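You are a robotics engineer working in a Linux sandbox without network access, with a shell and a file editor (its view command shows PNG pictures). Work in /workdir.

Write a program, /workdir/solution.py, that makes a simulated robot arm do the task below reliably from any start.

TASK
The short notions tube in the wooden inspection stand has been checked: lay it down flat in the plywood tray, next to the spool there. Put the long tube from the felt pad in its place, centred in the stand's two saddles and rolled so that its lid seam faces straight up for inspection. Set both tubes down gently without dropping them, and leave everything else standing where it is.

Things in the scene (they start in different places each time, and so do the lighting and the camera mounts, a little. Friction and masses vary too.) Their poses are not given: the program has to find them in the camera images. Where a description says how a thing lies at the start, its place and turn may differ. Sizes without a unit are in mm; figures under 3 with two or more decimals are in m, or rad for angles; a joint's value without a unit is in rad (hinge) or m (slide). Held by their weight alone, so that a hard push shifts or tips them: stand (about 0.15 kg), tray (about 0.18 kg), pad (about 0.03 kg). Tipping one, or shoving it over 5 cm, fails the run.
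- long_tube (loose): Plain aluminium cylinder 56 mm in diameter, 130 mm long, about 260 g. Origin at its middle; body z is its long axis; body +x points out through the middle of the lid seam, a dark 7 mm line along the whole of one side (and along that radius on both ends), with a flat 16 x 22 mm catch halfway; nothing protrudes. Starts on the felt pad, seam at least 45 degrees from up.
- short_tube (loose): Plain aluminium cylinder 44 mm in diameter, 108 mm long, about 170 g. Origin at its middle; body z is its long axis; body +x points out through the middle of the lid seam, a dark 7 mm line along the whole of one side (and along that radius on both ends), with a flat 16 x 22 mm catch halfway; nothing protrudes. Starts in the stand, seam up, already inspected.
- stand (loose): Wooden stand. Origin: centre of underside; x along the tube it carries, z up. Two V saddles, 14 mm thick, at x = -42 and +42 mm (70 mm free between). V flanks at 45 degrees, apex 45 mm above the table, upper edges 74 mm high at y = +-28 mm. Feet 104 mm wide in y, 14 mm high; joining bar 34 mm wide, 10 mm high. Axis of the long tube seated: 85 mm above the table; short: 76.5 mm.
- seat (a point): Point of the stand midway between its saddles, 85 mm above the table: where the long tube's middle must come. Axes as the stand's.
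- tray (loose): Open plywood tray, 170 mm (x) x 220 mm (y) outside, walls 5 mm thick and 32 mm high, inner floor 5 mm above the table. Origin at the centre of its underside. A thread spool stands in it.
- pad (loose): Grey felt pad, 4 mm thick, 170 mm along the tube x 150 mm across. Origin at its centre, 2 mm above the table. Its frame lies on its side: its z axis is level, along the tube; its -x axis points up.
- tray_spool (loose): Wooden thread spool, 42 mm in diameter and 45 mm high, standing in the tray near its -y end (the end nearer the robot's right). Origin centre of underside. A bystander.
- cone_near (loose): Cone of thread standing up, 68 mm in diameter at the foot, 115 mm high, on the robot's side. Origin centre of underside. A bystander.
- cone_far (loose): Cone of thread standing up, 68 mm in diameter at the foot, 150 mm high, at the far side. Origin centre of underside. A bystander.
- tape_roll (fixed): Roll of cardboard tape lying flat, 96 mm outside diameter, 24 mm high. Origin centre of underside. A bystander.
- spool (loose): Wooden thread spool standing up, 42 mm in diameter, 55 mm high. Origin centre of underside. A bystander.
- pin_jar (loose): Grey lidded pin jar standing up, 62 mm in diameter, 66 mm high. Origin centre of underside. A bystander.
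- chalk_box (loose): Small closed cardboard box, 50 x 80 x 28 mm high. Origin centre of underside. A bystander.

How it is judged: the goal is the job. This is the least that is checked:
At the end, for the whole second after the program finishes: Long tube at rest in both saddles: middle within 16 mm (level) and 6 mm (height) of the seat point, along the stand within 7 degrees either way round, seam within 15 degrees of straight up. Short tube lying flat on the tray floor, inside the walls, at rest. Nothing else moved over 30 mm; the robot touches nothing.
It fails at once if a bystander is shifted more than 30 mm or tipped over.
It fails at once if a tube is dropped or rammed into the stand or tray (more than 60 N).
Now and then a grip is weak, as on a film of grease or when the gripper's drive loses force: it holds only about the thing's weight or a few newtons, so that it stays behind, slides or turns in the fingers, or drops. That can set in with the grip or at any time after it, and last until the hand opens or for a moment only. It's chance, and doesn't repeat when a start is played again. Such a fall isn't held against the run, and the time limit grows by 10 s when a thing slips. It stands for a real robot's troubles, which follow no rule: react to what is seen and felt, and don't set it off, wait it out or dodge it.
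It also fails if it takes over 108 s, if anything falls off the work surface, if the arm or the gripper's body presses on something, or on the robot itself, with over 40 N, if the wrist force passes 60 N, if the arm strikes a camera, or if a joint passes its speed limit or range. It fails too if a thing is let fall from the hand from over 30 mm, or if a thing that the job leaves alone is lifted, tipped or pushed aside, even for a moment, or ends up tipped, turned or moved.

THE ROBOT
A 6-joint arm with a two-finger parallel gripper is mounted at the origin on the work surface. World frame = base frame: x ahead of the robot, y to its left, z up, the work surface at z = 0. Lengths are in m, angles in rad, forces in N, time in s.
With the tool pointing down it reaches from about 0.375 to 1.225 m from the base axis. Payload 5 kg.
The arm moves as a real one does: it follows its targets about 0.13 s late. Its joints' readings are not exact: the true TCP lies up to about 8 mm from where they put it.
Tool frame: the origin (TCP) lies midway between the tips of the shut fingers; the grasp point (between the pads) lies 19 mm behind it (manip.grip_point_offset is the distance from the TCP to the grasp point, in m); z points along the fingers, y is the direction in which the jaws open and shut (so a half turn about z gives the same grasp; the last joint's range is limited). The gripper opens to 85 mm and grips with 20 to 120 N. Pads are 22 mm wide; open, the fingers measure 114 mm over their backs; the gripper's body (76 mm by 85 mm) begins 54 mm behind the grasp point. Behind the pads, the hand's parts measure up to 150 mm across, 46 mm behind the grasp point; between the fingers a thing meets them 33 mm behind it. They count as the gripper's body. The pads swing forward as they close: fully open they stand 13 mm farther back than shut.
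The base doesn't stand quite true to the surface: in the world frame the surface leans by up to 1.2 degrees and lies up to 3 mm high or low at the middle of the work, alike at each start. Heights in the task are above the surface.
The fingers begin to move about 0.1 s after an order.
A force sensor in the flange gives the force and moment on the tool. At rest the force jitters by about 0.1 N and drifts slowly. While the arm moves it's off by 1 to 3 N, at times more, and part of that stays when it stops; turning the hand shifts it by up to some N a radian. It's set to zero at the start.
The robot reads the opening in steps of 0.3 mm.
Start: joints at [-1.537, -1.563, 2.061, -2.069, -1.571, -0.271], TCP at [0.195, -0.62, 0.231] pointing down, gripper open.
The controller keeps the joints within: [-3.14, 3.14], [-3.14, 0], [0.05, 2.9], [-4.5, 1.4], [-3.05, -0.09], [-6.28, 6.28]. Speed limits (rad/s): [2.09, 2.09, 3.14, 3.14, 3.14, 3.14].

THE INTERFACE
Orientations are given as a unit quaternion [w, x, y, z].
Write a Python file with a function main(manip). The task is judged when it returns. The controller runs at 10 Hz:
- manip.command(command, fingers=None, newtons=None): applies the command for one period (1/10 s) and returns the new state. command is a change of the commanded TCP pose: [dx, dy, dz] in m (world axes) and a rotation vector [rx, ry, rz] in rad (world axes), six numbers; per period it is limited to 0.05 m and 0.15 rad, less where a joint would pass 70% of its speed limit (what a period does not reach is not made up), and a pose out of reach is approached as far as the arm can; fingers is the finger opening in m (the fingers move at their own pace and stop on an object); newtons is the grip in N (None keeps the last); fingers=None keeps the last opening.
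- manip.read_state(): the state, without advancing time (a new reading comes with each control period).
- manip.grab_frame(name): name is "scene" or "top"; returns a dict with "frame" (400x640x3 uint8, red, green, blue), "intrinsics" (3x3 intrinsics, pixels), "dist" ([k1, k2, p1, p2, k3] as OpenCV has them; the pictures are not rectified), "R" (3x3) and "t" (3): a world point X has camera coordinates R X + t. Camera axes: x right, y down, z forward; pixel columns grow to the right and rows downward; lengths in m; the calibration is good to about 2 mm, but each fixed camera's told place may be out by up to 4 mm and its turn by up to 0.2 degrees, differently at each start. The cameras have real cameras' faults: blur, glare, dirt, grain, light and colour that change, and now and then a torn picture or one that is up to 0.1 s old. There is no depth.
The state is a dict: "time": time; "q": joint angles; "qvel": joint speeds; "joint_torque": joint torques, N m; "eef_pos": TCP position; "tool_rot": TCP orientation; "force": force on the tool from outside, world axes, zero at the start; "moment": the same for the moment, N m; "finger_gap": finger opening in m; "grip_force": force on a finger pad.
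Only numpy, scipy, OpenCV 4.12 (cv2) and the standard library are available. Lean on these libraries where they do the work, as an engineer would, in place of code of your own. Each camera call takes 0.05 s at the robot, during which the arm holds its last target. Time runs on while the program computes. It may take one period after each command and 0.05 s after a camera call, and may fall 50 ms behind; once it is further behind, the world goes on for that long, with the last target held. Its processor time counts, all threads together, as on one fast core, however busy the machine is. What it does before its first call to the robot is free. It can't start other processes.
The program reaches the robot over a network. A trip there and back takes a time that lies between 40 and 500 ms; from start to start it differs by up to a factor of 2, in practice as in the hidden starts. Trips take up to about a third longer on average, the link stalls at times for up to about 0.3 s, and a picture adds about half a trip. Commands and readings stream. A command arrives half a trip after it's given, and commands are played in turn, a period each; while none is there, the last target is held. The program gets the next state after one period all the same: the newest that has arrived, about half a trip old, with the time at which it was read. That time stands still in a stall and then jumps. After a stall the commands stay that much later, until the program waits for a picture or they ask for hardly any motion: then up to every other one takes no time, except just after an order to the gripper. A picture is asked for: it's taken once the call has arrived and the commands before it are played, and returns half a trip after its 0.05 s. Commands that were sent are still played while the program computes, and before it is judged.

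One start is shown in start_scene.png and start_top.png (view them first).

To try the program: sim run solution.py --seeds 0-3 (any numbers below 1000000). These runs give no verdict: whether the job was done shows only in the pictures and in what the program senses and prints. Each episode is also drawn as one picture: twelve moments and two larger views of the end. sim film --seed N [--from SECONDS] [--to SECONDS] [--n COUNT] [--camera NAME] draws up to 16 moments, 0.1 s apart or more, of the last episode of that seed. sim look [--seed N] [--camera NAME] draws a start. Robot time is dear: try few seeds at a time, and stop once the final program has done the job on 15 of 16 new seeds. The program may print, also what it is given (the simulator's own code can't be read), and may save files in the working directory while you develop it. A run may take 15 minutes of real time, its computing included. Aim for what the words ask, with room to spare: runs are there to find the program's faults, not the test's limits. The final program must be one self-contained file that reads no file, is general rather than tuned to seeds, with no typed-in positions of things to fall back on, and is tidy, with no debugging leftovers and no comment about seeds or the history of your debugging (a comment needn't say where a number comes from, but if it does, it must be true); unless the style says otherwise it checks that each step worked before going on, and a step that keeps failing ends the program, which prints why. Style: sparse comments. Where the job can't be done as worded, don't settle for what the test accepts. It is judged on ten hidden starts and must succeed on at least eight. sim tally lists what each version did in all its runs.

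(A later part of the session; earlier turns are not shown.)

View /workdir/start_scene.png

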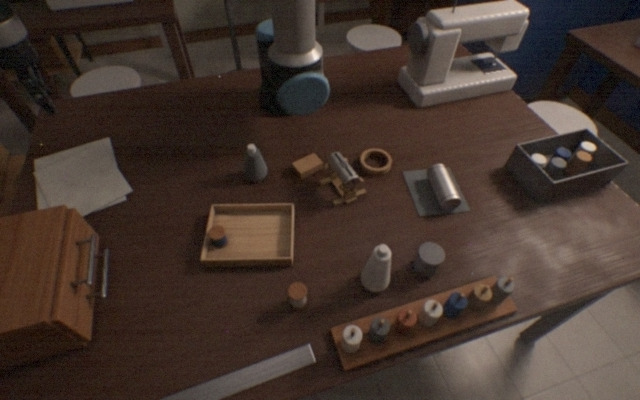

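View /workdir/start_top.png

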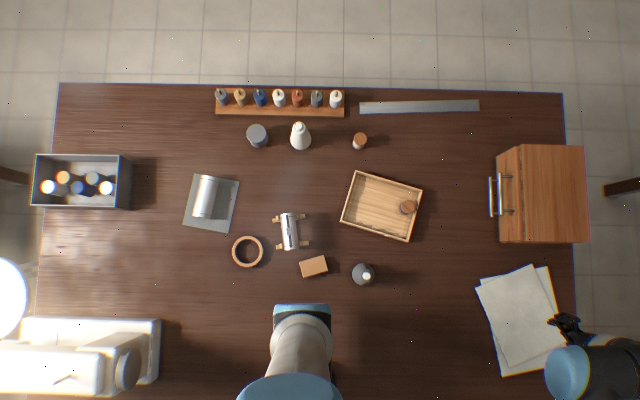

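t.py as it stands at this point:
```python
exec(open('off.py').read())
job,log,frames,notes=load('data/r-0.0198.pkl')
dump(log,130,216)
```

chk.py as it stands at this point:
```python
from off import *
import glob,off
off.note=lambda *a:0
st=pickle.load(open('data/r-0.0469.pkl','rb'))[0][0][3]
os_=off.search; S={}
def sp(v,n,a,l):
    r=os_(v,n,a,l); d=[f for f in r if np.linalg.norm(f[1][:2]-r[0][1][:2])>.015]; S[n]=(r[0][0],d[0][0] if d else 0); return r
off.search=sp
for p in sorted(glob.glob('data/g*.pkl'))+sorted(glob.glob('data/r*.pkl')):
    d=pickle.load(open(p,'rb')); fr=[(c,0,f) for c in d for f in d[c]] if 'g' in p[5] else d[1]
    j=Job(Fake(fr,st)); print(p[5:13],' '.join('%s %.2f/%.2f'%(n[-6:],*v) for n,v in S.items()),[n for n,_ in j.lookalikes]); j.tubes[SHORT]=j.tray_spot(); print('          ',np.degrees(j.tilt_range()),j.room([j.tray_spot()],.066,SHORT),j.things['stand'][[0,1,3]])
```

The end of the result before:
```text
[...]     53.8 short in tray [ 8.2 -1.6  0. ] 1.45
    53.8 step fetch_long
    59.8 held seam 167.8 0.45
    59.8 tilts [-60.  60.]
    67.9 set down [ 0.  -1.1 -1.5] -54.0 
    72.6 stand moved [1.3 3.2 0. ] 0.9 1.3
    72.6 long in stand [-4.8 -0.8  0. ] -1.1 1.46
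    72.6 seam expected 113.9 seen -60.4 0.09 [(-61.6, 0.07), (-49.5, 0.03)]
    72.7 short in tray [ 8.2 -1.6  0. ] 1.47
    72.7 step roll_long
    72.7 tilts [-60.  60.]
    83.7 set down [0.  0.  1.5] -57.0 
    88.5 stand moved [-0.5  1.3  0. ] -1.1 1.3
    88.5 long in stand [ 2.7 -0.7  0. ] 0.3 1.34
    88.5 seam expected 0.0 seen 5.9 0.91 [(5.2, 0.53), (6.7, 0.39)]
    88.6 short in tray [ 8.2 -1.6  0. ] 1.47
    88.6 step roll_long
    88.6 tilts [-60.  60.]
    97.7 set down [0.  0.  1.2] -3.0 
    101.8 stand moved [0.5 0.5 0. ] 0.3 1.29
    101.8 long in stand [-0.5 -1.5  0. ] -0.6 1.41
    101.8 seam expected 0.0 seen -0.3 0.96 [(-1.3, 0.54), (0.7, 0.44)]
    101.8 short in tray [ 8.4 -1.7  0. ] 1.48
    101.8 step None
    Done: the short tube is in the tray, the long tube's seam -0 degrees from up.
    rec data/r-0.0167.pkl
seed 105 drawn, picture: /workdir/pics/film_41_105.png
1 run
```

```bash
cd /workdir && cat > t.py <<'E'
exec(open('off.py').read())
import glob,os
note=lambda *a:0
for f in sorted(glob.glob('data/r*.pkl'),key=os.path.getmtime):
    d=pickle.load(open(f,'rb'))
    if len(d)<3 or not d[2]: continue
    job,log,frames,notes=load(f)
    b=[n[2][1] for n in notes if n[2][0]=='bias']
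    S=job.things['stand']; w=job.origin+job.axes@S[:3]; m=job.origin+job.axes@[.58,0,0]
    print(f[5:13],'stand',S[:2],'tilt',np.degrees(Rotation.from_matrix(job.axes).as_rotvec())[:2].round(2),'z mid %.1f z stand %.1f'%(m[2]*1e3,w[2]*1e3),'shift',(job.shifts[0][:2]*2e3).round(1),'bias z',b[0][2] if b else None,'felt %.1f'%(w[2]*1e3+b[0][2]), 'tray',[float(n[2][1][2]) for n in notes if n[2][0]=='set down'][:1], job.things['tray'][:2])
job,log,frames,notes=load('data/r-0.0167.pkl')
print([ (n[0],n[2][0]) for n in notes])
dump(log,185,400)
E
python3 t.py | cut -c1-190
```

```text
r-0.0469 stand [ 0.599 -0.277] tilt [ 0.33 -1.27] z mid 0.9 z stand -0.2 shift [1.9 2.7] bias z -3.8 felt -4.0 tray [] [0.596 0.126]
r-0.0292 stand [ 0.552 -0.04 ] tilt [ 0.2  -0.72] z mid 2.2 z stand 1.7 shift [0.5 2.6] bias z -5.3 felt -3.6 tray [] [ 0.607 -0.313]
r-0.0265 stand [ 0.472 -0.035] tilt [ 0.82 -0.7 ] z mid 3.9 z stand 2.1 shift [0.8 1.8] bias z -6.2 felt -4.1 tray [] [0.624 0.345]
r-0.0587 stand [0.563 0.328] tilt [-0.18 -1.3 ] z mid -1.0 z stand -2.5 shift [3.5 0.9] bias z 1.9 felt -0.6 tray [] [ 0.561 -0.059]
r-0.0400 stand [0.665 0.096] tilt [ 0.03 -1.78] z mid -1.4 z stand 1.3 shift [ 1.1 -2.4] bias z -2.4 felt -1.1 tray [] [ 0.497 -0.161]
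r-0.0561 stand [ 0.669 -0.124] tilt [ 0.53 -1.16] z mid 2.0 z stand 2.7 shift [2.3 3.2] bias z -5.3 felt -2.6 tray [] [ 0.514 -0.346]
r-0.0216 stand [ 0.667 -0.079] tilt [ 0.27 -1.6 ] z mid 2.2 z stand 4.3 shift [-3.7 -0.7] bias z -6.4 felt -2.1 tray [] [ 0.536 -0.378]
r-0.0127 stand [0.51  0.192] tilt [ 0.2  -0.92] z mid 0.2 z stand -0.3 shift [ 0.6 -1.6] bias z -2.3 felt -2.6 tray [] [ 0.548 -0.064]
r-0.0478 stand [0.451 0.234] tilt [ 0.28 -0.9 ] z mid 0.3 z stand -0.6 shift [ 0.4 -0.1] bias z -2.3 felt -2.9 tray [] [ 0.568 -0.277]
r-0.0218 stand [0.488 0.3  ] tilt [ 0.22 -1.16] z mid -0.4 z stand -1.1 shift [-0.2 -1.5] bias z -0.9 felt -2.0 tray [] [0.576 0.101]
r-0.0193 stand [0.542 0.3  ] tilt [ 0.34 -0.96] z mid -1.4 z stand -0.3 shift [ 5.3 -4.8] bias z -1.5 felt -1.8 tray [0.8] [0.541 0.028]
r-0.0075 stand [ 0.579 -0.001] tilt [ 0.37 -1.33] z mid 0.2 z stand 0.2 shift [3.9 7. ] bias z -2.8 felt -2.6 tray [2.0] [ 0.483 -0.232]
r-0.0283 stand [0.474 0.153] tilt [ 0.05 -0.86] z mid -2.3 z stand -3.8 shift [1.4 1. ] bias z 0.3 felt -3.5 tray [-0.5] [0.67  0.076]
r-0.0480 stand [0.519 0.203] tilt [-0.2  -1.22] z mid 1.2 z stand -0.8 shift [1.8 0.9] bias z -1.8 felt -2.6 tray [-0.9] [ 0.496 -0.029]
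r-0.0402 stand [0.567 0.312] tilt [ 0.2 -0.7] z mid 5.0 z stand 6.0 shift [-2.1 -2.9] bias z -7.7 felt -1.7 tray [-0.5] [ 0.553 -0.377]
r-0.0422 stand [0.519 0.133] tilt [ 0.49 -1.22] z mid 1.8 z stand 1.6 shift [-1.7  5.3] bias z -4.2 felt -2.6 tray [0.3] [0.485 0.341]
r-0.0122 stand [0.467 0.327] tilt [-0.04 -1.32] z mid 1.5 z stand -1.3 shift [-2.2  4.1] bias z -0.7 felt -2.0 tray [9.0] [0.655 0.055]
r-0.0339 stand [ 0.638 -0.262] tilt [ 0.54 -1.25] z mid 3.5 z stand 2.2 shift [-5.  -3.5] bias z -5.9 felt -3.7 tray [1.1] [0.511 0.004]
r-0.0198 stand [0.602 0.099] tilt [ 0.13 -0.86] z mid -1.5 z stand -0.9 shift [ 1.7 -5.3] bias z -1.1 felt -2.0 tray [7.4] [0.529 0.398]
r-0.0167 stand [ 0.687 -0.179] tilt [ 0.15 -1.32] z mid 11.9 z stand 13.8 shift [-4.1 -9.1] bias z -16.5 felt -2.7 tray [4.0] [0.542 0.357]
[(0, 'stand moved'), (0, 'things'), (184, 'bias'), (184, 'step'), (465, 'set down'), (495, 'short in tray'), (495, 'step'), (547, 'held seam'), (547, 'tilts'), (628, 'set down'), (661, 'stan
185 21.52 [0. 0. 0.] [ 685.6 -173.3   57.8] F [-4.6 -2.   1.1] 72 gap71.9 0.0
186 21.58 [0. 0. 0.] [ 685.7 -175.2   57.8] F [-4.  -1.7  0.1] 72 gap71.9 0.0
187 21.58 [0. 0. 0.] [ 685.7 -175.2   57.8] F [-4.  -1.7  0.1] 72 gap71.9 0.0
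188 21.80 [0. 0. 0.] [ 685.8 -177.2   57.8] F [-4.1 -1.5  0.2] 72 gap71.9 0.0
189 21.92 [0. 0. 0.] [ 685.7 -177.3   57.8] F [-4.3 -1.3 -0.1] 65 gap71.9 0.0
190 22.02 [0. 0. 0.] [ 685.8 -177.4   57.8] F [-4.3 -1.4  0.2] 58 gap71.9 0.0
191 22.11 [0. 0. 0.] [ 685.8 -177.3   57.8] F [-4.1 -1.4 -0. ] 51 gap71.9 0.0
192 22.22 [0. 0. 0.] [ 685.7 -177.3   57.8] F [-4.1 -1.6 -0.1] 44 gap65.3 0.0
193 22.32 [0. 0. 0.] [ 685.8 -177.3   57.8] F [-4.2 -1.3  0.1] 37 gap58.5 0.0
194 22.41 [0. 0. 0.] [ 685.8 -177.3   57.8] F [-4.  -1.5  0.1] 0 gap51.7 0.0
195 22.52 [0. 0. 0.] [ 685.7 -177.3   57.8] F [-4.2 -1.4 -0. ] 0 gap44.3 0.0
196 22.61 [0. 0. 0.] [ 685.9 -177.4   57.9] F [-5.3 -1.1  2.5] 0 gap43.1 25.8
197 22.67 [0. 0. 0.] [ 685.8 -177.4   57.9] F [-5.3 -1.2  2.3] 0 gap43.1 25.8
198 22.67 [-0.  -0.   0.5] [ 685.8 -177.4   57.9] F [-5.3 -1.2  2.3] 0 gap43.1 25.8
199 22.91 [-0.  -0.   1.5] [ 685.8 -177.4   57.9] F [-4.4 -1.5  0.4] 0 gap43.7 5.9
200 23.02 [-0.1 -0.   2.5] [ 685.8 -177.4   57.9] F [-4.5 -1.5  0.4] 0 gap43.7 5.5
201 23.12 [-0.1 -0.   3.5] [ 685.8 -177.4   57.9] F [-4.3 -1.3 -0.2] 0 gap43.7 5.4
202 23.20 [-0.1 -0.   3.5] [ 685.7 -177.4   57.9] F [-4.  -1.8 -0.6] 0 gap43.7 5.4
203 23.30 [-0.1 -0.   2.5] [ 685.7 -177.4   58.6] F [-4.5 -1.6 -0.3] 0 gap43.7 5.3
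204 23.38 [-0.  -0.   1.5] [ 685.6 -177.4   59.9] F [-4.3 -2.1 -0.3] 0 gap43.7 5.2
205 23.51 [-0.  -0.   0.5] [ 685.6 -177.4   63.1] F [-4.7 -3.  -1.1] 0 gap43.7 4.9
206 23.59 [0. 0. 0.] [ 685.5 -177.3   65.8] F [-4.6 -1.9 -1.5] 0 gap43.7 4.6
207 23.72 [0. 0. 0.] [ 685.5 -177.4   69.7] F [-4.4 -2.4 -0.7] 0 gap43.7 4.7
208 23.82 [0. 0. 0.] [ 685.4 -177.4   71.9] F [-4.4 -2.5 -0.2] 0 gap43.7 5.4
209 23.92 [0. 0. 0.] [ 685.4 -177.4   73.2] F [-4.8 -2.   0.3] 0 gap43.4 5.4
210 24.01 [0. 0. 0.] [ 685.5 -177.4   73.7] F [-4.9 -1.9 -0.1] 0 gap43.4 5.4
211 24.10 [0. 0. 0.] [ 685.5 -177.4   73.8] F [-4.7 -2.1 -0. ] 0 gap43.4 5.4
212 24.22 [0. 0. 0.] [ 685.4 -177.4   73.8] F [-4.6 -1.8  0.1] 0 gap43.4 5.4
213 24.32 [ 0.   0.  -0.5] [ 685.4 -177.4   73.8] F [-4.6 -1.6 -0.1] 0 gap43.4 5.4
214 24.41 [ 0.   0.  -0.5] [ 685.4 -177.4   73.8] F [-4.7 -2.1 -0. ] 0 gap43.4 5.4
215 24.50 [ 0.   0.  -0.5] [ 685.4 -177.4   73.8] F [-4.7 -2.   0. ] 0 gap43.4 5.4
216 24.62 [ 0.   0.  -0.2] [ 685.5 -177.4   73.7] F [-5.  -1.6  1.3] 0 gap43.4 5.9
217 24.71 [ 0.   0.  -0.2] [ 685.5 -177.4   73.4] F [-4.5 -1.2  1.4] 0 gap43.4 7.0
218 24.81 [ 0.   0.  -0.3] [ 685.6 -177.4   73. ] F [-4.6 -1.2  1.8] 0 gap43.4 7.3
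219 24.92 [ 0.   0.  -0.4] [ 685.5 -177.4   72.5] F [-4.3 -1.8  0.6] 0 gap43.7 5.5
220 25.00 [ 0.   0.  -0.4] [ 685.5 -177.4   72.3] F [-4.3 -1.9  0.6] 0 gap43.7 5.4
221 25.11 [ 0.   0.  -0.2] [ 685.5 -177.4   72.1] F [-4.6 -1.4  0.6] 0 gap43.7 5.5
222 25.19 [ 0.   0.  -0.3] [ 685.5 -177.4   71.8] F [-4.8 -1.5  0.4] 0 gap43.7 5.5
223 25.32 [ 0.   0.  -0.3] [ 685.5 -177.4   71.3] F [-5.  -1.8  1. ] 0 gap43.7 5.5
224 25.41 [ 0.   0.  -0.5] [ 685.5 -177.4   71. ] F [-4.9 -1.5  0.9] 0 gap43.7 5.4
225 25.51 [ 0.   0.  -0.4] [ 685.5 -177.4   70.7] F [-5.1 -1.3  0.6] 0 gap43.7 5.4
226 25.60 [ 0.   0.  -0.3] [ 685.5 -177.3   70.5] F [-5.1 -1.4  0.9] 0 gap43.7 5.4
227 25.70 [ 0.   0.  -0.2] [ 685.5 -177.4   70.1] F [-4.9 -1.2  0.8] 0 gap43.7 5.4
228 25.82 [ 0.   0.  -0.3] [ 685.5 -177.3   69.7] F [-4.8 -1.7  0.8] 0 gap43.7 5.4
229 25.92 [ 0.   0.  -0.5] [ 685.5 -177.4   69.4] F [-4.7 -1.7  0.7] 0 gap43.7 5.4
230 26.02 [ 0.   0.  -0.3] [ 685.5 -177.3   69.1] F [-4.5 -1.8  1. ] 0 gap43.7 5.4
231 26.11 [ 0.   0.  -0.3] [ 685.5 -177.3   68.8] F [-4.7 -1.5  0.8] 0 gap43.7 5.4
232 26.21 [ 0.   0.  -0.2] [ 685.5 -177.3   68.4] F [-4.6 -1.8  0.7] 0 gap43.7 5.4
233 26.29 [ 0.   0.  -0.4] [ 685.6 -177.4   68.2] F [-4.6 -1.6  1.1] 0 gap43.7 5.4
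234 26.42 [ 0.   0.  -0.3] [ 685.5 -177.4   67.7] F [-4.7 -1.8  0.5] 0 gap43.7 5.4
235 26.50 [ 0.   0.  -0.5] [ 685.6 -177.3   67.5] F [-4.4 -1.3  1. ] 0 gap43.7 5.4
236 26.62 [ 0.   0.  -0.2] [ 685.6 -177.3   67.1] F [-4.2 -1.4  1.1] 0 gap43.7 5.4
237 26.72 [ 0.   0.  -0.4] [ 685.6 -177.3   66.8] F [-4.2 -1.4  0.5] 0 gap43.7 5.4
238 26.78 [ 0.   0.  -0.3] [ 685.6 -177.3   66.6] F [-4.4 -1.3  0.7] 0 gap43.7 5.4
239 26.91 [ 0.   0.  -0.2] [ 685.6 -177.3   66.1] F [-4.2 -0.8  0.1] 0 gap43.7 5.4
240 27.02 [ 0.   0.  -0.4] [ 685.6 -177.3   65.8] F [-4.4 -1.   0.5] 0 gap43.7 5.4
241 27.09 [ 0.   0.  -0.4] [ 685.6 -177.3   65.5] F [-4.5 -0.9  0.5] 0 gap43.7 5.4
242 27.19 [ 0.   0.  -0.2] [ 685.6 -177.3   65.2] F [-4.2 -0.9  0.3] 0 gap43.7 5.4
243 27.32 [ 0.   0.  -0.3] [ 685.6 -177.3   64.8] F [-4.5 -0.9  0.6] 0 gap43.7 5.4
244 27.42 [ 0.   0.  -0.4] [ 685.6 -177.3   64.4] F [-4.5 -1.3  0.3] 0 gap43.7 5.4
245 27.52 [ 0.   0.  -0.4] [ 685.6 -177.3   64.1] F [-4.3 -1.   0.5] 0 gap43.7 5.4
246 27.61 [ 0.   0.  -0.3] [ 685.6 -177.3   63.9] F [-4.3 -1.1  0.3] 0 gap43.7 5.4
247 27.72 [ 0.   0.  -0.2] [ 685.6 -177.3   63.5] F [-4.7 -1.   0.7] 0 gap43.7 5.4
248 27.82 [ 0.   0.  -0.4] [ 685.7 -177.3   63.2] F [-4.7 -1.1  1.1] 0 gap43.7 5.4
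249 27.91 [ 0.   0.  -0.4] [ 685.7 -177.3   62.8] F [-4.6 -1.2  1.2] 0 gap43.7 5.4
250 28.02 [ 0.   0.  -0.3] [ 685.7 -177.3   62.5] F [-4.7 -1.2  0.9] 0 gap43.7 5.4
251 28.10 [0. 0. 0.] [ 685.7 -177.3   62.3] F [-4.9 -1.1  0.9] 0 gap43.7 5.4
252 28.22 [0. 0. 0.] [ 685.7 -177.3   61.9] F [-4.8 -1.3  0.9] 0 gap43.7 5.4
253 28.29 [ 0.   0.  -0.3] [ 685.7 -177.3   61.6] F [-4.8 -1.3  1.1] 0 gap43.7 5.4
254 28.41 [ 0.   0.  -0.3] [ 685.7 -177.3   61.3] F [-4.5 -1.4  0.9] 0 gap43.7 5.4
255 28.52 [ 0.   0.  -0.3] [ 685.7 -177.3   61.2] F [-4.8 -1.2  1. ] 0 gap43.7 5.4
256 28.58 [ 0.   0.  -0.1] [ 685.7 -177.3   61.1] F [-4.8 -1.2  0.8] 0 gap43.7 5.4
257 28.72 [ 0.   0.  -0.1] [ 685.7 -177.3   60.9] F [-4.7 -1.5  0.8] 0 gap43.7 5.4
258 28.82 [ 0.   0.  -0.3] [ 685.7 -177.3   60.6] F [-4.4 -1.5  0.6] 0 gap43.7 5.4
259 28.91 [ 0.   0.  -0.3] [ 685.7 -177.3   60.4] F [-4.5 -1.4  0.6] 0 gap43.7 5.4
260 28.99 [ 0.   0.  -0.2] [ 685.7 -177.3   60.3] F [-4.3 -1.4  0.4] 0 gap43.7 5.4
261 29.11 [ 0.   0.  -0.1] [ 685.7 -177.3   60.1] F [-4.4 -1.   0.6] 0 gap43.7 5.4
262 29.22 [ 0.   0.  -0.2] [ 685.7 -177.3   59.8] F [-4.8 -1.3  0.8] 0 gap43.7 5.4
263 29.32 [ 0.   0.  -0.2] [ 685.7 -177.3   59.5] F [-4.8 -1.3  0.6] 0 gap43.7 5.4
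264 29.41 [ 0.   0.  -0.3] [ 685.8 -177.3   59.4] F [-4.6 -1.2  0.2] 0 gap43.7 5.4
265 29.52 [ 0.   0.  -0.1] [ 685.7 -177.3   59.2] F [-4.7 -1.4  0.5] 0 gap43.7 5.4
266 29.61 [ 0.   0.  -0.2] [ 685.7 -177.3   59. ] F [-4.6 -1.3  0.5] 0 gap43.7 5.4
267 29.71 [ 0.   0.  -0.2] [ 685.8 -177.3   58.8] F [-4.4 -1.3  0.7] 0 gap43.7 5.4
268 29.82 [ 0.   0.  -0.2] [ 685.7 -177.3   58.5] F [-4.2 -1.2  0.5] 0 gap43.7 5.4
269 29.92 [0. 0. 0.] [ 685.8 -177.3   58.4] F [-4.5 -1.1  0.6] 0 gap43.7 5.4
270 30.01 [0. 0. 0.] [ 685.8 -177.3   58.2] F [-4.3 -1.   1. ] 0 gap43.7 5.4
271 30.09 [0. 0. 0.] [ 685.8 -177.3   58. ] F [-4.1 -0.9  0.4] 43 gap43.7 5.4
272 30.22 [0. 0. 0.] [ 685.8 -177.3   57.8] F [-4.3 -1.3  0.5] 45 gap43.7 5.4
273 30.32 [0. 0. 0.] [ 685.8 -177.3   57.8] F [-4.5 -1.4  0.2] 48 gap43.7 5.4
274 30.40 [0. 0. 0.] [ 685.8 -177.4   57.9] F [-5.2 -1.   3.1] 72 gap43.1 27.5
275 30.51 [0. 0. 0.] [ 685.8 -177.3   57.8] F [-4.4 -2.  -0.2] 72 gap44.8 0.0
276 30.62 [0. 0. 0.] [ 685.8 -177.3   57.8] F [-4.4 -1.9  0. ] 72 gap47.8 0.0
277 30.72 [0. 0. 0.] [ 685.7 -177.3   57.8] F [-4.1 -1.9  0.1] 72 gap53.8 0.0
278 30.81 [0. 0. 0.] [ 685.8 -177.3   57.8] F [-4.5 -2.  -0. ] 72 gap67.1 0.0
279 30.89 [-0. -0.  0.] [ 685.8 -177.3   57.8] F [-4.3 -2.  -0.3] 72 gap71.9 0.0
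280 31.02 [-0. -0.  0.] [ 685.8 -177.4   57.8] F [-4.1 -2.2 -0.2] 72 gap71.9 0.0
281 31.11 [-0. -0.  0.] [ 685.8 -177.4   57.8] F [-4.4 -1.9 -0.1] 72 gap71.9 0.0
282 31.22 [-0. -0.  0.] [ 685.8 -177.3   57.7] F [-4.4 -2.   0. ] 72 gap71.9 0.0
283 31.32 [-0. -0.  0.] [ 685.7 -177.4   57.8] F [-4.2 -2.1 -0.1] 72 gap71.9 0.0
284 31.41 [0. 0. 0.] [ 685.8 -177.3   57.8] F [-4.4 -2.1 -0.1] 65 gap71.9 0.0
285 31.52 [0. 0. 0.] [ 685.8 -177.4   57.8] F [-4.3 -1.9 -0.2] 58 gap71.9 0.0
286 31.61 [0. 0. 0.] [ 685.7 -177.3   57.8] F [-4.3 -2.  -0. ] 51 gap71.9 0.0
287 31.70 [0. 0. 0.] [ 685.8 -177.3   57.8] F [-4.2 -2.  -0.2] 44 gap68.6 0.0
288 31.82 [0. 0. 0.] [ 685.8 -177.3   57.8] F [-4.3 -2.1 -0.1] 37 gap59.4 0.0
289 31.91 [0. 0. 0.] [ 685.8 -177.4   57.8] F [-4.2 -2.1 -0.4] 0 gap53.5 0.0
290 32.00 [0. 0. 0.] [ 685.8 -177.3   57.8] F [-4.2 -2.  -0.1] 0 gap47.5 0.0
291 32.12 [0. 0. 0.] [ 685.8 -177.4   57.9] F [-5.2 -1.6  2.3] 0 gap43.1 25.6
292 32.20 [0. 0. 0.] [ 685.8 -177.4   57.9] F [-4.7 -1.4  2. ] 0 gap43.1 25.6
293 32.30 [-0.  -0.   0.5] [ 685.8 -177.4   57.9] F [-5.  -1.5  2. ] 0 gap43.1 25.6
294 32.40 [-0.  -0.   1.5] [ 685.9 -177.4   57.9] F [-4.8 -1.4  2.1] 0 gap43.1 25.6
295 32.52 [-0.1 -0.   2.5] [ 685.8 -177.4   57.9] F [-4.7 -1.5  1.9] 0 gap43.1 25.6
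296 32.59 [-0.1 -0.   3.5] [ 685.8 -177.4   58. ] F [-4.1 -2.3 -0.7] 0 gap43.1 25.4
297 32.72 [-0.1 -0.   3.5] [ 685.6 -177.3   58.8] F [-4.6 -2.1 -1.5] 0 gap43.7 9.5
298 32.81 [-0.1 -0.   2.5] [ 685.6 -177.4   60.4] F [-4.1 -2.4 -1.6] 0 gap43.7 9.2
299 32.91 [-0.  -0.   1.5] [ 685.5 -177.4   63. ] F [-4.4 -2.2 -1. ] 0 gap43.7 8.7
300 33.01 [-0.  -0.   0.5] [ 685.4 -177.4   66.3] F [-4.7 -1.9 -2. ] 0 gap42.8 31.0
301 33.10 [0. 0. 0.] [ 685.4 -177.3   69.2] F [-4.  -2.3 -2.1] 0 gap42.8 31.0
302 33.21 [0. 0. 0.] [ 685.4 -177.3   71.7] F [-4.3 -1.3 -1.7] 0 gap42.8 31.0
303 33.32 [0. 0. 0.] [ 685.3 -177.3   73.1] F [-4.  -1.7 -1.3] 0 gap42.8 31.0
304 33.42 [0. 0. 0.] [ 685.3 -177.3   73.6] F [-4.6 -1.6 -1.5] 0 gap42.8 31.0
305 33.52 [0. 0. 0.] [ 685.3 -177.3   73.7] F [-4.7 -1.5 -1.5] 0 gap42.8 31.0
306 33.61 [0. 0. 0.] [ 685.3 -177.3   73.7] F [-4.3 -1.5 -1.4] 0 gap42.8 31.0
307 33.69 [ 0.   0.  -0.5] [ 685.3 -177.3   73.7] F [-4.4 -1.7 -1.5] 0 gap42.8 31.0
308 33.82 [ 0.   0.  -0.5] [ 685.3 -177.3   73.7] F [-4.2 -1.9 -1.5] 0 gap42.8 31.0
309 33.92 [ 0.   0.  -0.5] [ 685.3 -177.3   73.7] F [-4.3 -1.6 -1.7] 0 gap42.8 31.0
310 34.02 [ 0.   0.  -0.3] [ 685.3 -177.3   73.5] F [-4.4 -1.8 -1.6] 0 gap42.8 31.0
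311 34.12 [ 0.   0.  -0.2] [ 685.3 -177.3   73.1] F [-4.  -1.7 -1.1] 0 gap42.8 31.0
312 34.20 [ 0.   0.  -0.4] [ 685.3 -177.3   72.7] F [-3.9 -1.4 -1.5] 0 gap42.8 31.0
313 34.32 [ 0.   0.  -0.4] [ 685.3 -177.3   72.2] F [-3.7 -1.8 -1.1] 0 gap42.8 31.0
314 34.41 [ 0.   0.  -0.5] [ 685.3 -177.3   72. ] F [-3.7 -1.9 -0.8] 0 gap42.8 31.0
315 34.52 [ 0.   0.  -0.3] [ 685.3 -177.3   71.6] F [-4.3 -1.8 -1.1] 0 gap42.8 31.0
316 34.61 [ 0.   0.  -0.3] [ 685.3 -177.3   71.3] F [-3.6 -1.9 -1. ] 0 gap42.8 31.0
317 34.71 [ 0.   0.  -0.3] [ 685.4 -177.3   70.9] F [-3.8 -2.  -1.3] 0 gap42.8 31.0
318 34.82 [ 0.   0.  -0.4] [ 685.4 -177.3   70.5] F [-3.5 -2.  -1.6] 0 gap42.8 31.0
319 34.92 [ 0.   0.  -0.4] [ 685.4 -177.3   70.2] F [-4.  -2.3 -1.1] 0 gap42.8 31.0
320 35.02 [ 0.   0.  -0.3] [ 685.4 -177.3   69.8] F [-4.  -2.1 -1.2] 0 gap42.8 31.0
321 35.12 [ 0.   0.  -0.3] [ 685.4 -177.3   69.4] F [-4.  -1.6 -1.5] 0 gap42.8 31.0
322 35.20 [ 0.   0.  -0.4] [ 685.4 -177.3   69.1] F [-4.3 -2.  -1.3] 0 gap42.8 31.0
323 35.30 [ 0.   0.  -0.3] [ 685.4 -177.3   68.8] F [-4.  -2.2 -1.3] 0 gap42.8 31.0
324 35.39 [ 0.   0.  -0.4] [ 685.4 -177.3   68.4] F [-4.  -2.2 -1. ] 0 gap42.8 31.0
325 35.48 [ 0.   0.  -0.3] [ 685.4 -177.3   68.1] F [-4.  -2.2 -0.8] 0 gap42.8 31.0
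326 35.62 [ 0.   0.  -0.3] [ 685.4 -177.3   67.7] F [-4.  -1.9 -1. ] 0 gap42.8 31.0
327 35.70 [ 0.   0.  -0.5] [ 685.4 -177.3   67.4] F [-4.4 -2.2 -1.3] 0 gap42.8 31.0
328 35.79 [ 0.   0.  -0.3] [ 685.4 -177.3   67.1] F [-4.3 -2.  -0.9] 0 gap42.8 31.0
329 35.91 [ 0.   0.  -0.3] [ 685.5 -177.3   66.7] F [-4.4 -2.  -1.1] 0 gap42.8 31.0
330 36.00 [ 0.   0.  -0.4] [ 685.5 -177.3   66.4] F [-3.9 -1.9 -1.3] 0 gap42.8 31.0
331 36.11 [ 0.   0.  -0.3] [ 685.5 -177.3   65.9] F [-3.7 -2.5 -1.1] 0 gap42.8 31.0
332 36.22 [ 0.   0.  -0.4] [ 685.5 -177.3   65.6] F [-3.9 -2.4 -1. ] 0 gap42.8 31.0
333 36.32 [ 0.   0.  -0.4] [ 685.5 -177.3   65.2] F [-3.8 -2.1 -1.3] 0 gap42.8 31.0
334 36.42 [ 0.   0.  -0.3] [ 685.5 -177.3   64.9] F [-3.9 -2.  -1.1] 0 gap42.8 31.0
335 36.51 [ 0.   0.  -0.3] [ 685.5 -177.3   64.5] F [-3.8 -2.1 -1.4] 0 gap42.8 31.0
336 36.62 [ 0.   0.  -0.4] [ 685.5 -177.3   64.1] F [-3.7 -2.1 -1.3] 0 gap42.8 31.0
337 36.72 [ 0.   0.  -0.4] [ 685.6 -177.4   63.9] F [-6.  -0.9  4.8] 0 gap42.8 31.6
338 36.82 [-0.  -0.   1.4] [ 685.8 -177.4   63.8] F [-6.9 -0.7  8.7] 0 gap42.8 31.9
339 36.89 [0. 0. 0.] [ 685.9 -177.5   63.8] F [-8.2 -0.4 12.1] 0 gap42.8 32.2
340 37.02 [0. 0. 0.] [ 686.2 -177.6   63.7] F [-9.5  0.6 17. ] 0 gap43.1 32.8
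341 37.12 [0. 0. 0.] [ 686.1 -177.6   63.9] F [-2.5 -2.5  2.9] 43 gap42.8 31.4
342 37.22 [0. 0. 0.] [ 685.8 -177.5   64. ] F [-3.1 -2.2  0.6] 45 gap42.8 31.2
343 37.32 [0. 0. 0.] [ 685.7 -177.4   64. ] F [-3.5 -2.6  0.4] 48 gap42.8 31.2
344 37.41 [0. 0. 0.] [ 685.7 -177.4   64. ] F [-3.3 -2.9  0.1] 72 gap42.8 31.2
345 37.52 [0. 0. 0.] [ 685.6 -177.4   64. ] F [-3.8 -2.1  0.3] 72 gap44.8 0.0
346 37.61 [0. 0. 0.] [ 685.6 -177.3   63.9] F [-4.  -2.2 -0. ] 72 gap47.8 0.0
347 37.72 [0. 0. 0.] [ 685.6 -177.4   63.9] F [-4.1 -2.1 -0. ] 72 gap53.8 0.0
348 37.81 [0. 0. 0.] [ 685.6 -177.3   63.9] F [-3.9 -2.  -0. ] 72 gap67.1 0.0
349 37.92 [ 0.   0.  -0.8] [ 685.6 -177.4   63.9] F [-4.  -2.1  0. ] 72 gap71.9 0.0
350 38.02 [ 0.   0.  -1.5] [ 685.6 -177.4   64. ] F [-4.1 -2.   0. ] 72 gap71.9 0.0
351 38.12 [ 0.   0.  -1.5] [ 685.6 -177.4   63.9] F [-4.  -2.   0.3] 72 gap71.9 0.0
352 38.22 [ 0.   0.  -1.5] [ 685.6 -177.4   63.6] F [-3.8 -2.  -0. ] 72 gap71.9 0.0
353 38.32 [ 0.   0.  -0.8] [ 685.7 -177.4   62.6] F [-4.2 -2.   0.2] 72 gap71.9 0.0
354 38.38 [0. 0. 0.] [ 685.7 -177.3   61.7] F [-3.9 -1.7 -0.5] 72 gap71.9 0.0
355 38.51 [0. 0. 0.] [ 685.7 -177.4   59.8] F [-4.2 -2.4  0.4] 72 gap71.9 0.0
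356 38.62 [0. 0. 0.] [ 685.7 -177.3   58.5] F [-4.2 -1.8  0.7] 72 gap71.9 0.0
357 38.72 [0. 0. 0.] [ 685.7 -177.3   57.9] F [-3.9 -1.5  0.6] 65 gap71.9 0.0
358 38.82 [0. 0. 0.] [ 685.7 -177.3   57.8] F [-4.1 -1.7  0.3] 58 gap71.9 0.0
359 38.90 [0. 0. 0.] [ 685.7 -177.4   57.8] F [-4.3 -1.9  0.6] 51 gap71.9 0.0
360 39.02 [0. 0. 0.] [ 685.8 -177.4   57.8] F [-3.8 -1.9  0. ] 44 gap66.2 0.0
361 39.11 [0. 0. 0.] [ 685.8 -177.3   57.8] F [-4.3 -1.7  0.1] 37 gap60.3 0.0
362 39.21 [0. 0. 0.] [ 685.8 -177.3   57.8] F [-4.2 -1.7  0.1] 0 gap53.5 0.0
363 39.32 [0. 0. 0.] [ 685.8 -177.3   57.8] F [-4.3 -1.9  0.3] 0 gap45.1 0.0
364 39.41 [0. 0. 0.] [ 685.9 -177.4   57.9] F [-5.2 -1.3  3. ] 0 gap43.1 25.8
365 39.51 [0. 0. 0.] [ 685.9 -177.4   58. ] F [-5.  -1.7  2.6] 0 gap43.1 25.8
366 39.62 [-0.  -0.   0.5] [ 685.9 -177.4   57.9] F [-5.1 -1.7  2.7] 0 gap43.1 25.8
367 39.72 [-0.  -0.   1.5] [ 685.8 -177.4   57.9] F [-4.8 -1.6  2.7] 0 gap43.1 25.8
368 39.81 [-0.1 -0.   2.5] [ 685.8 -177.4   57.9] F [-4.9 -1.8  2.6] 0 gap43.1 25.8
369 39.91 [-0.1 -0.   3.5] [ 685.8 -177.4   58. ] F [-3.9 -2.2 -0.6] 0 gap43.1 25.5
370 40.01 [-0.1 -0.   3.5] [ 685.6 -177.3   58.7] F [-3.9 -2.1 -1.7] 0 gap43.1 25.6
371 40.12 [-0.1 -0.   2.5] [ 685.6 -177.3   60.5] F [-4.1 -2.  -1.4] 0 gap43.1 25.6
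372 40.18 [-0.  -0.   1.5] [ 685.5 -177.3   62.2] F [-3.6 -1.5 -1.5] 0 gap43.1 25.6
373 40.32 [-0.  -0.   0.5] [ 685.4 -177.3   66.6] F [-3.5 -2.  -2.2] 0 gap43.1 25.6
374 40.40 [0. 0. 0.] [ 685.4 -177.3   69.2] F [-3.6 -1.3 -2.8] 0 gap43.1 25.6
375 40.51 [0. 0. 0.] [ 685.4 -177.3   71.7] F [-4.  -2.2 -2.2] 0 gap43.1 25.6
376 40.62 [0. 0. 0.] [ 685.4 -177.4   73.1] F [-3.9 -2.5 -2. ] 0 gap43.1 25.6
377 40.72 [-0.  -0.   1.2] [ 685.3 -177.3   73.6] F [-4.3 -1.9 -2.1] 0 gap43.1 25.6
378 40.78 [-0.1 -0.   3.7] [ 685.3 -177.3   73.6] F [-4.3 -2.4 -2.1] 0 gap43.1 25.6
379 40.91 [-0.1 -0.   6.2] [ 685.3 -177.3   73.7] F [-4.3 -2.1 -2. ] 0 gap43.1 25.6
380 41.01 [-0.8  2.5  8.1] [ 685.2 -177.3   74.1] F [-4.6 -2.2 -2.4] 0 gap43.1 25.6
381 41.11 [-2.3  8.   7.3] [ 685.2 -177.3   76.1] F [-4.4 -1.9 -2. ] 0 gap43.1 25.6
382 41.20 [-3.8 14.   4.8] [ 685.1 -177.3   79.9] F [-4.  -1.8 -2.5] 0 gap43.1 25.6
383 41.32 [-5.3 20.1  2.3] [ 684.6 -176.2   87.4] F [-4.2 -2.5 -2.4] 0 gap43.1 25.6
384 41.38 [-6.2 23.6  0.5] [ 683.9 -173.7   92.4] F [-3.9 -2.  -1.3] 0 gap43.1 25.6
385 41.52 [-6.4 24.2 -0.1] [ 680.8 -162.   101.2] F [-5.  -3.  -1.6] 0 gap43.1 25.6
386 41.62 [-6.4 24.2 -0.1] [ 676.6 -146.3  105.3] F [-4.5 -2.3 -0.7] 0 gap43.1 25.6
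387 41.72 [-6.4 24.2 -0.1] [ 671.2 -125.8  107.2] F [-2.8 -2.  -1.1] 0 gap43.1 25.6
388 41.80 [-6.4 24.2 -0.1] [ 666.2 -106.5  107.8] F [-4.3 -2.6 -0.5] 0 gap43.1 25.6
389 41.92 [-6.4 24.2 -0.1] [658.8 -78.6 107.8] F [-2.7 -1.8 -1.9] 0 gap43.1 25.6
390 42.02 [-6.4 24.2 -0.1] [652.5 -54.5 107.8] F [-4.2 -2.2 -2.7] 0 gap43.1 25.6
391 42.11 [-6.4 24.2 -0.1] [646.6 -32.3 107.7] F [-2.8 -2.9 -2.4] 0 gap43.1 25.6
392 42.21 [-6.4 24.2 -0.1] [640.3  -8.2 107.6] F [-4.5 -2.8 -2.2] 0 gap43.1 25.6
393 42.31 [-6.4 24.2 -0.1] [633.9  16.  107.5] F [-3.7 -2.8 -1.5] 0 gap43.1 25.6
394 42.42 [-6.4 24.2 -0.1] [627.   42.2 107.5] F [-4.7 -3.1 -0.6] 0 gap43.1 25.6
395 42.51 [-6.4 24.2 -0.1] [621.1  64.3 107.4] F [-4.7 -2.  -0.4] 0 gap43.1 25.6
396 42.62 [-6.4 24.2 -0.1] [614.2  90.5 107.3] F [-4.4 -3.  -2.2] 0 gap43.1 25.6
397 42.72 [-6.4 24.2 -0.1] [607.9 114.7 107.2] F [-3.7 -2.8 -2.6] 0 gap43.1 25.6
398 42.80 [-6.4 24.2 -0.1] [602.6 134.8 107.1] F [-3.  -2.8  0.7] 0 gap43.1 25.6
399 42.92 [-6.4 24.2 -0.1] [595.1 163.  107. ] F [-4.  -2.8 -1.3] 0 gap43.1 25.6
```

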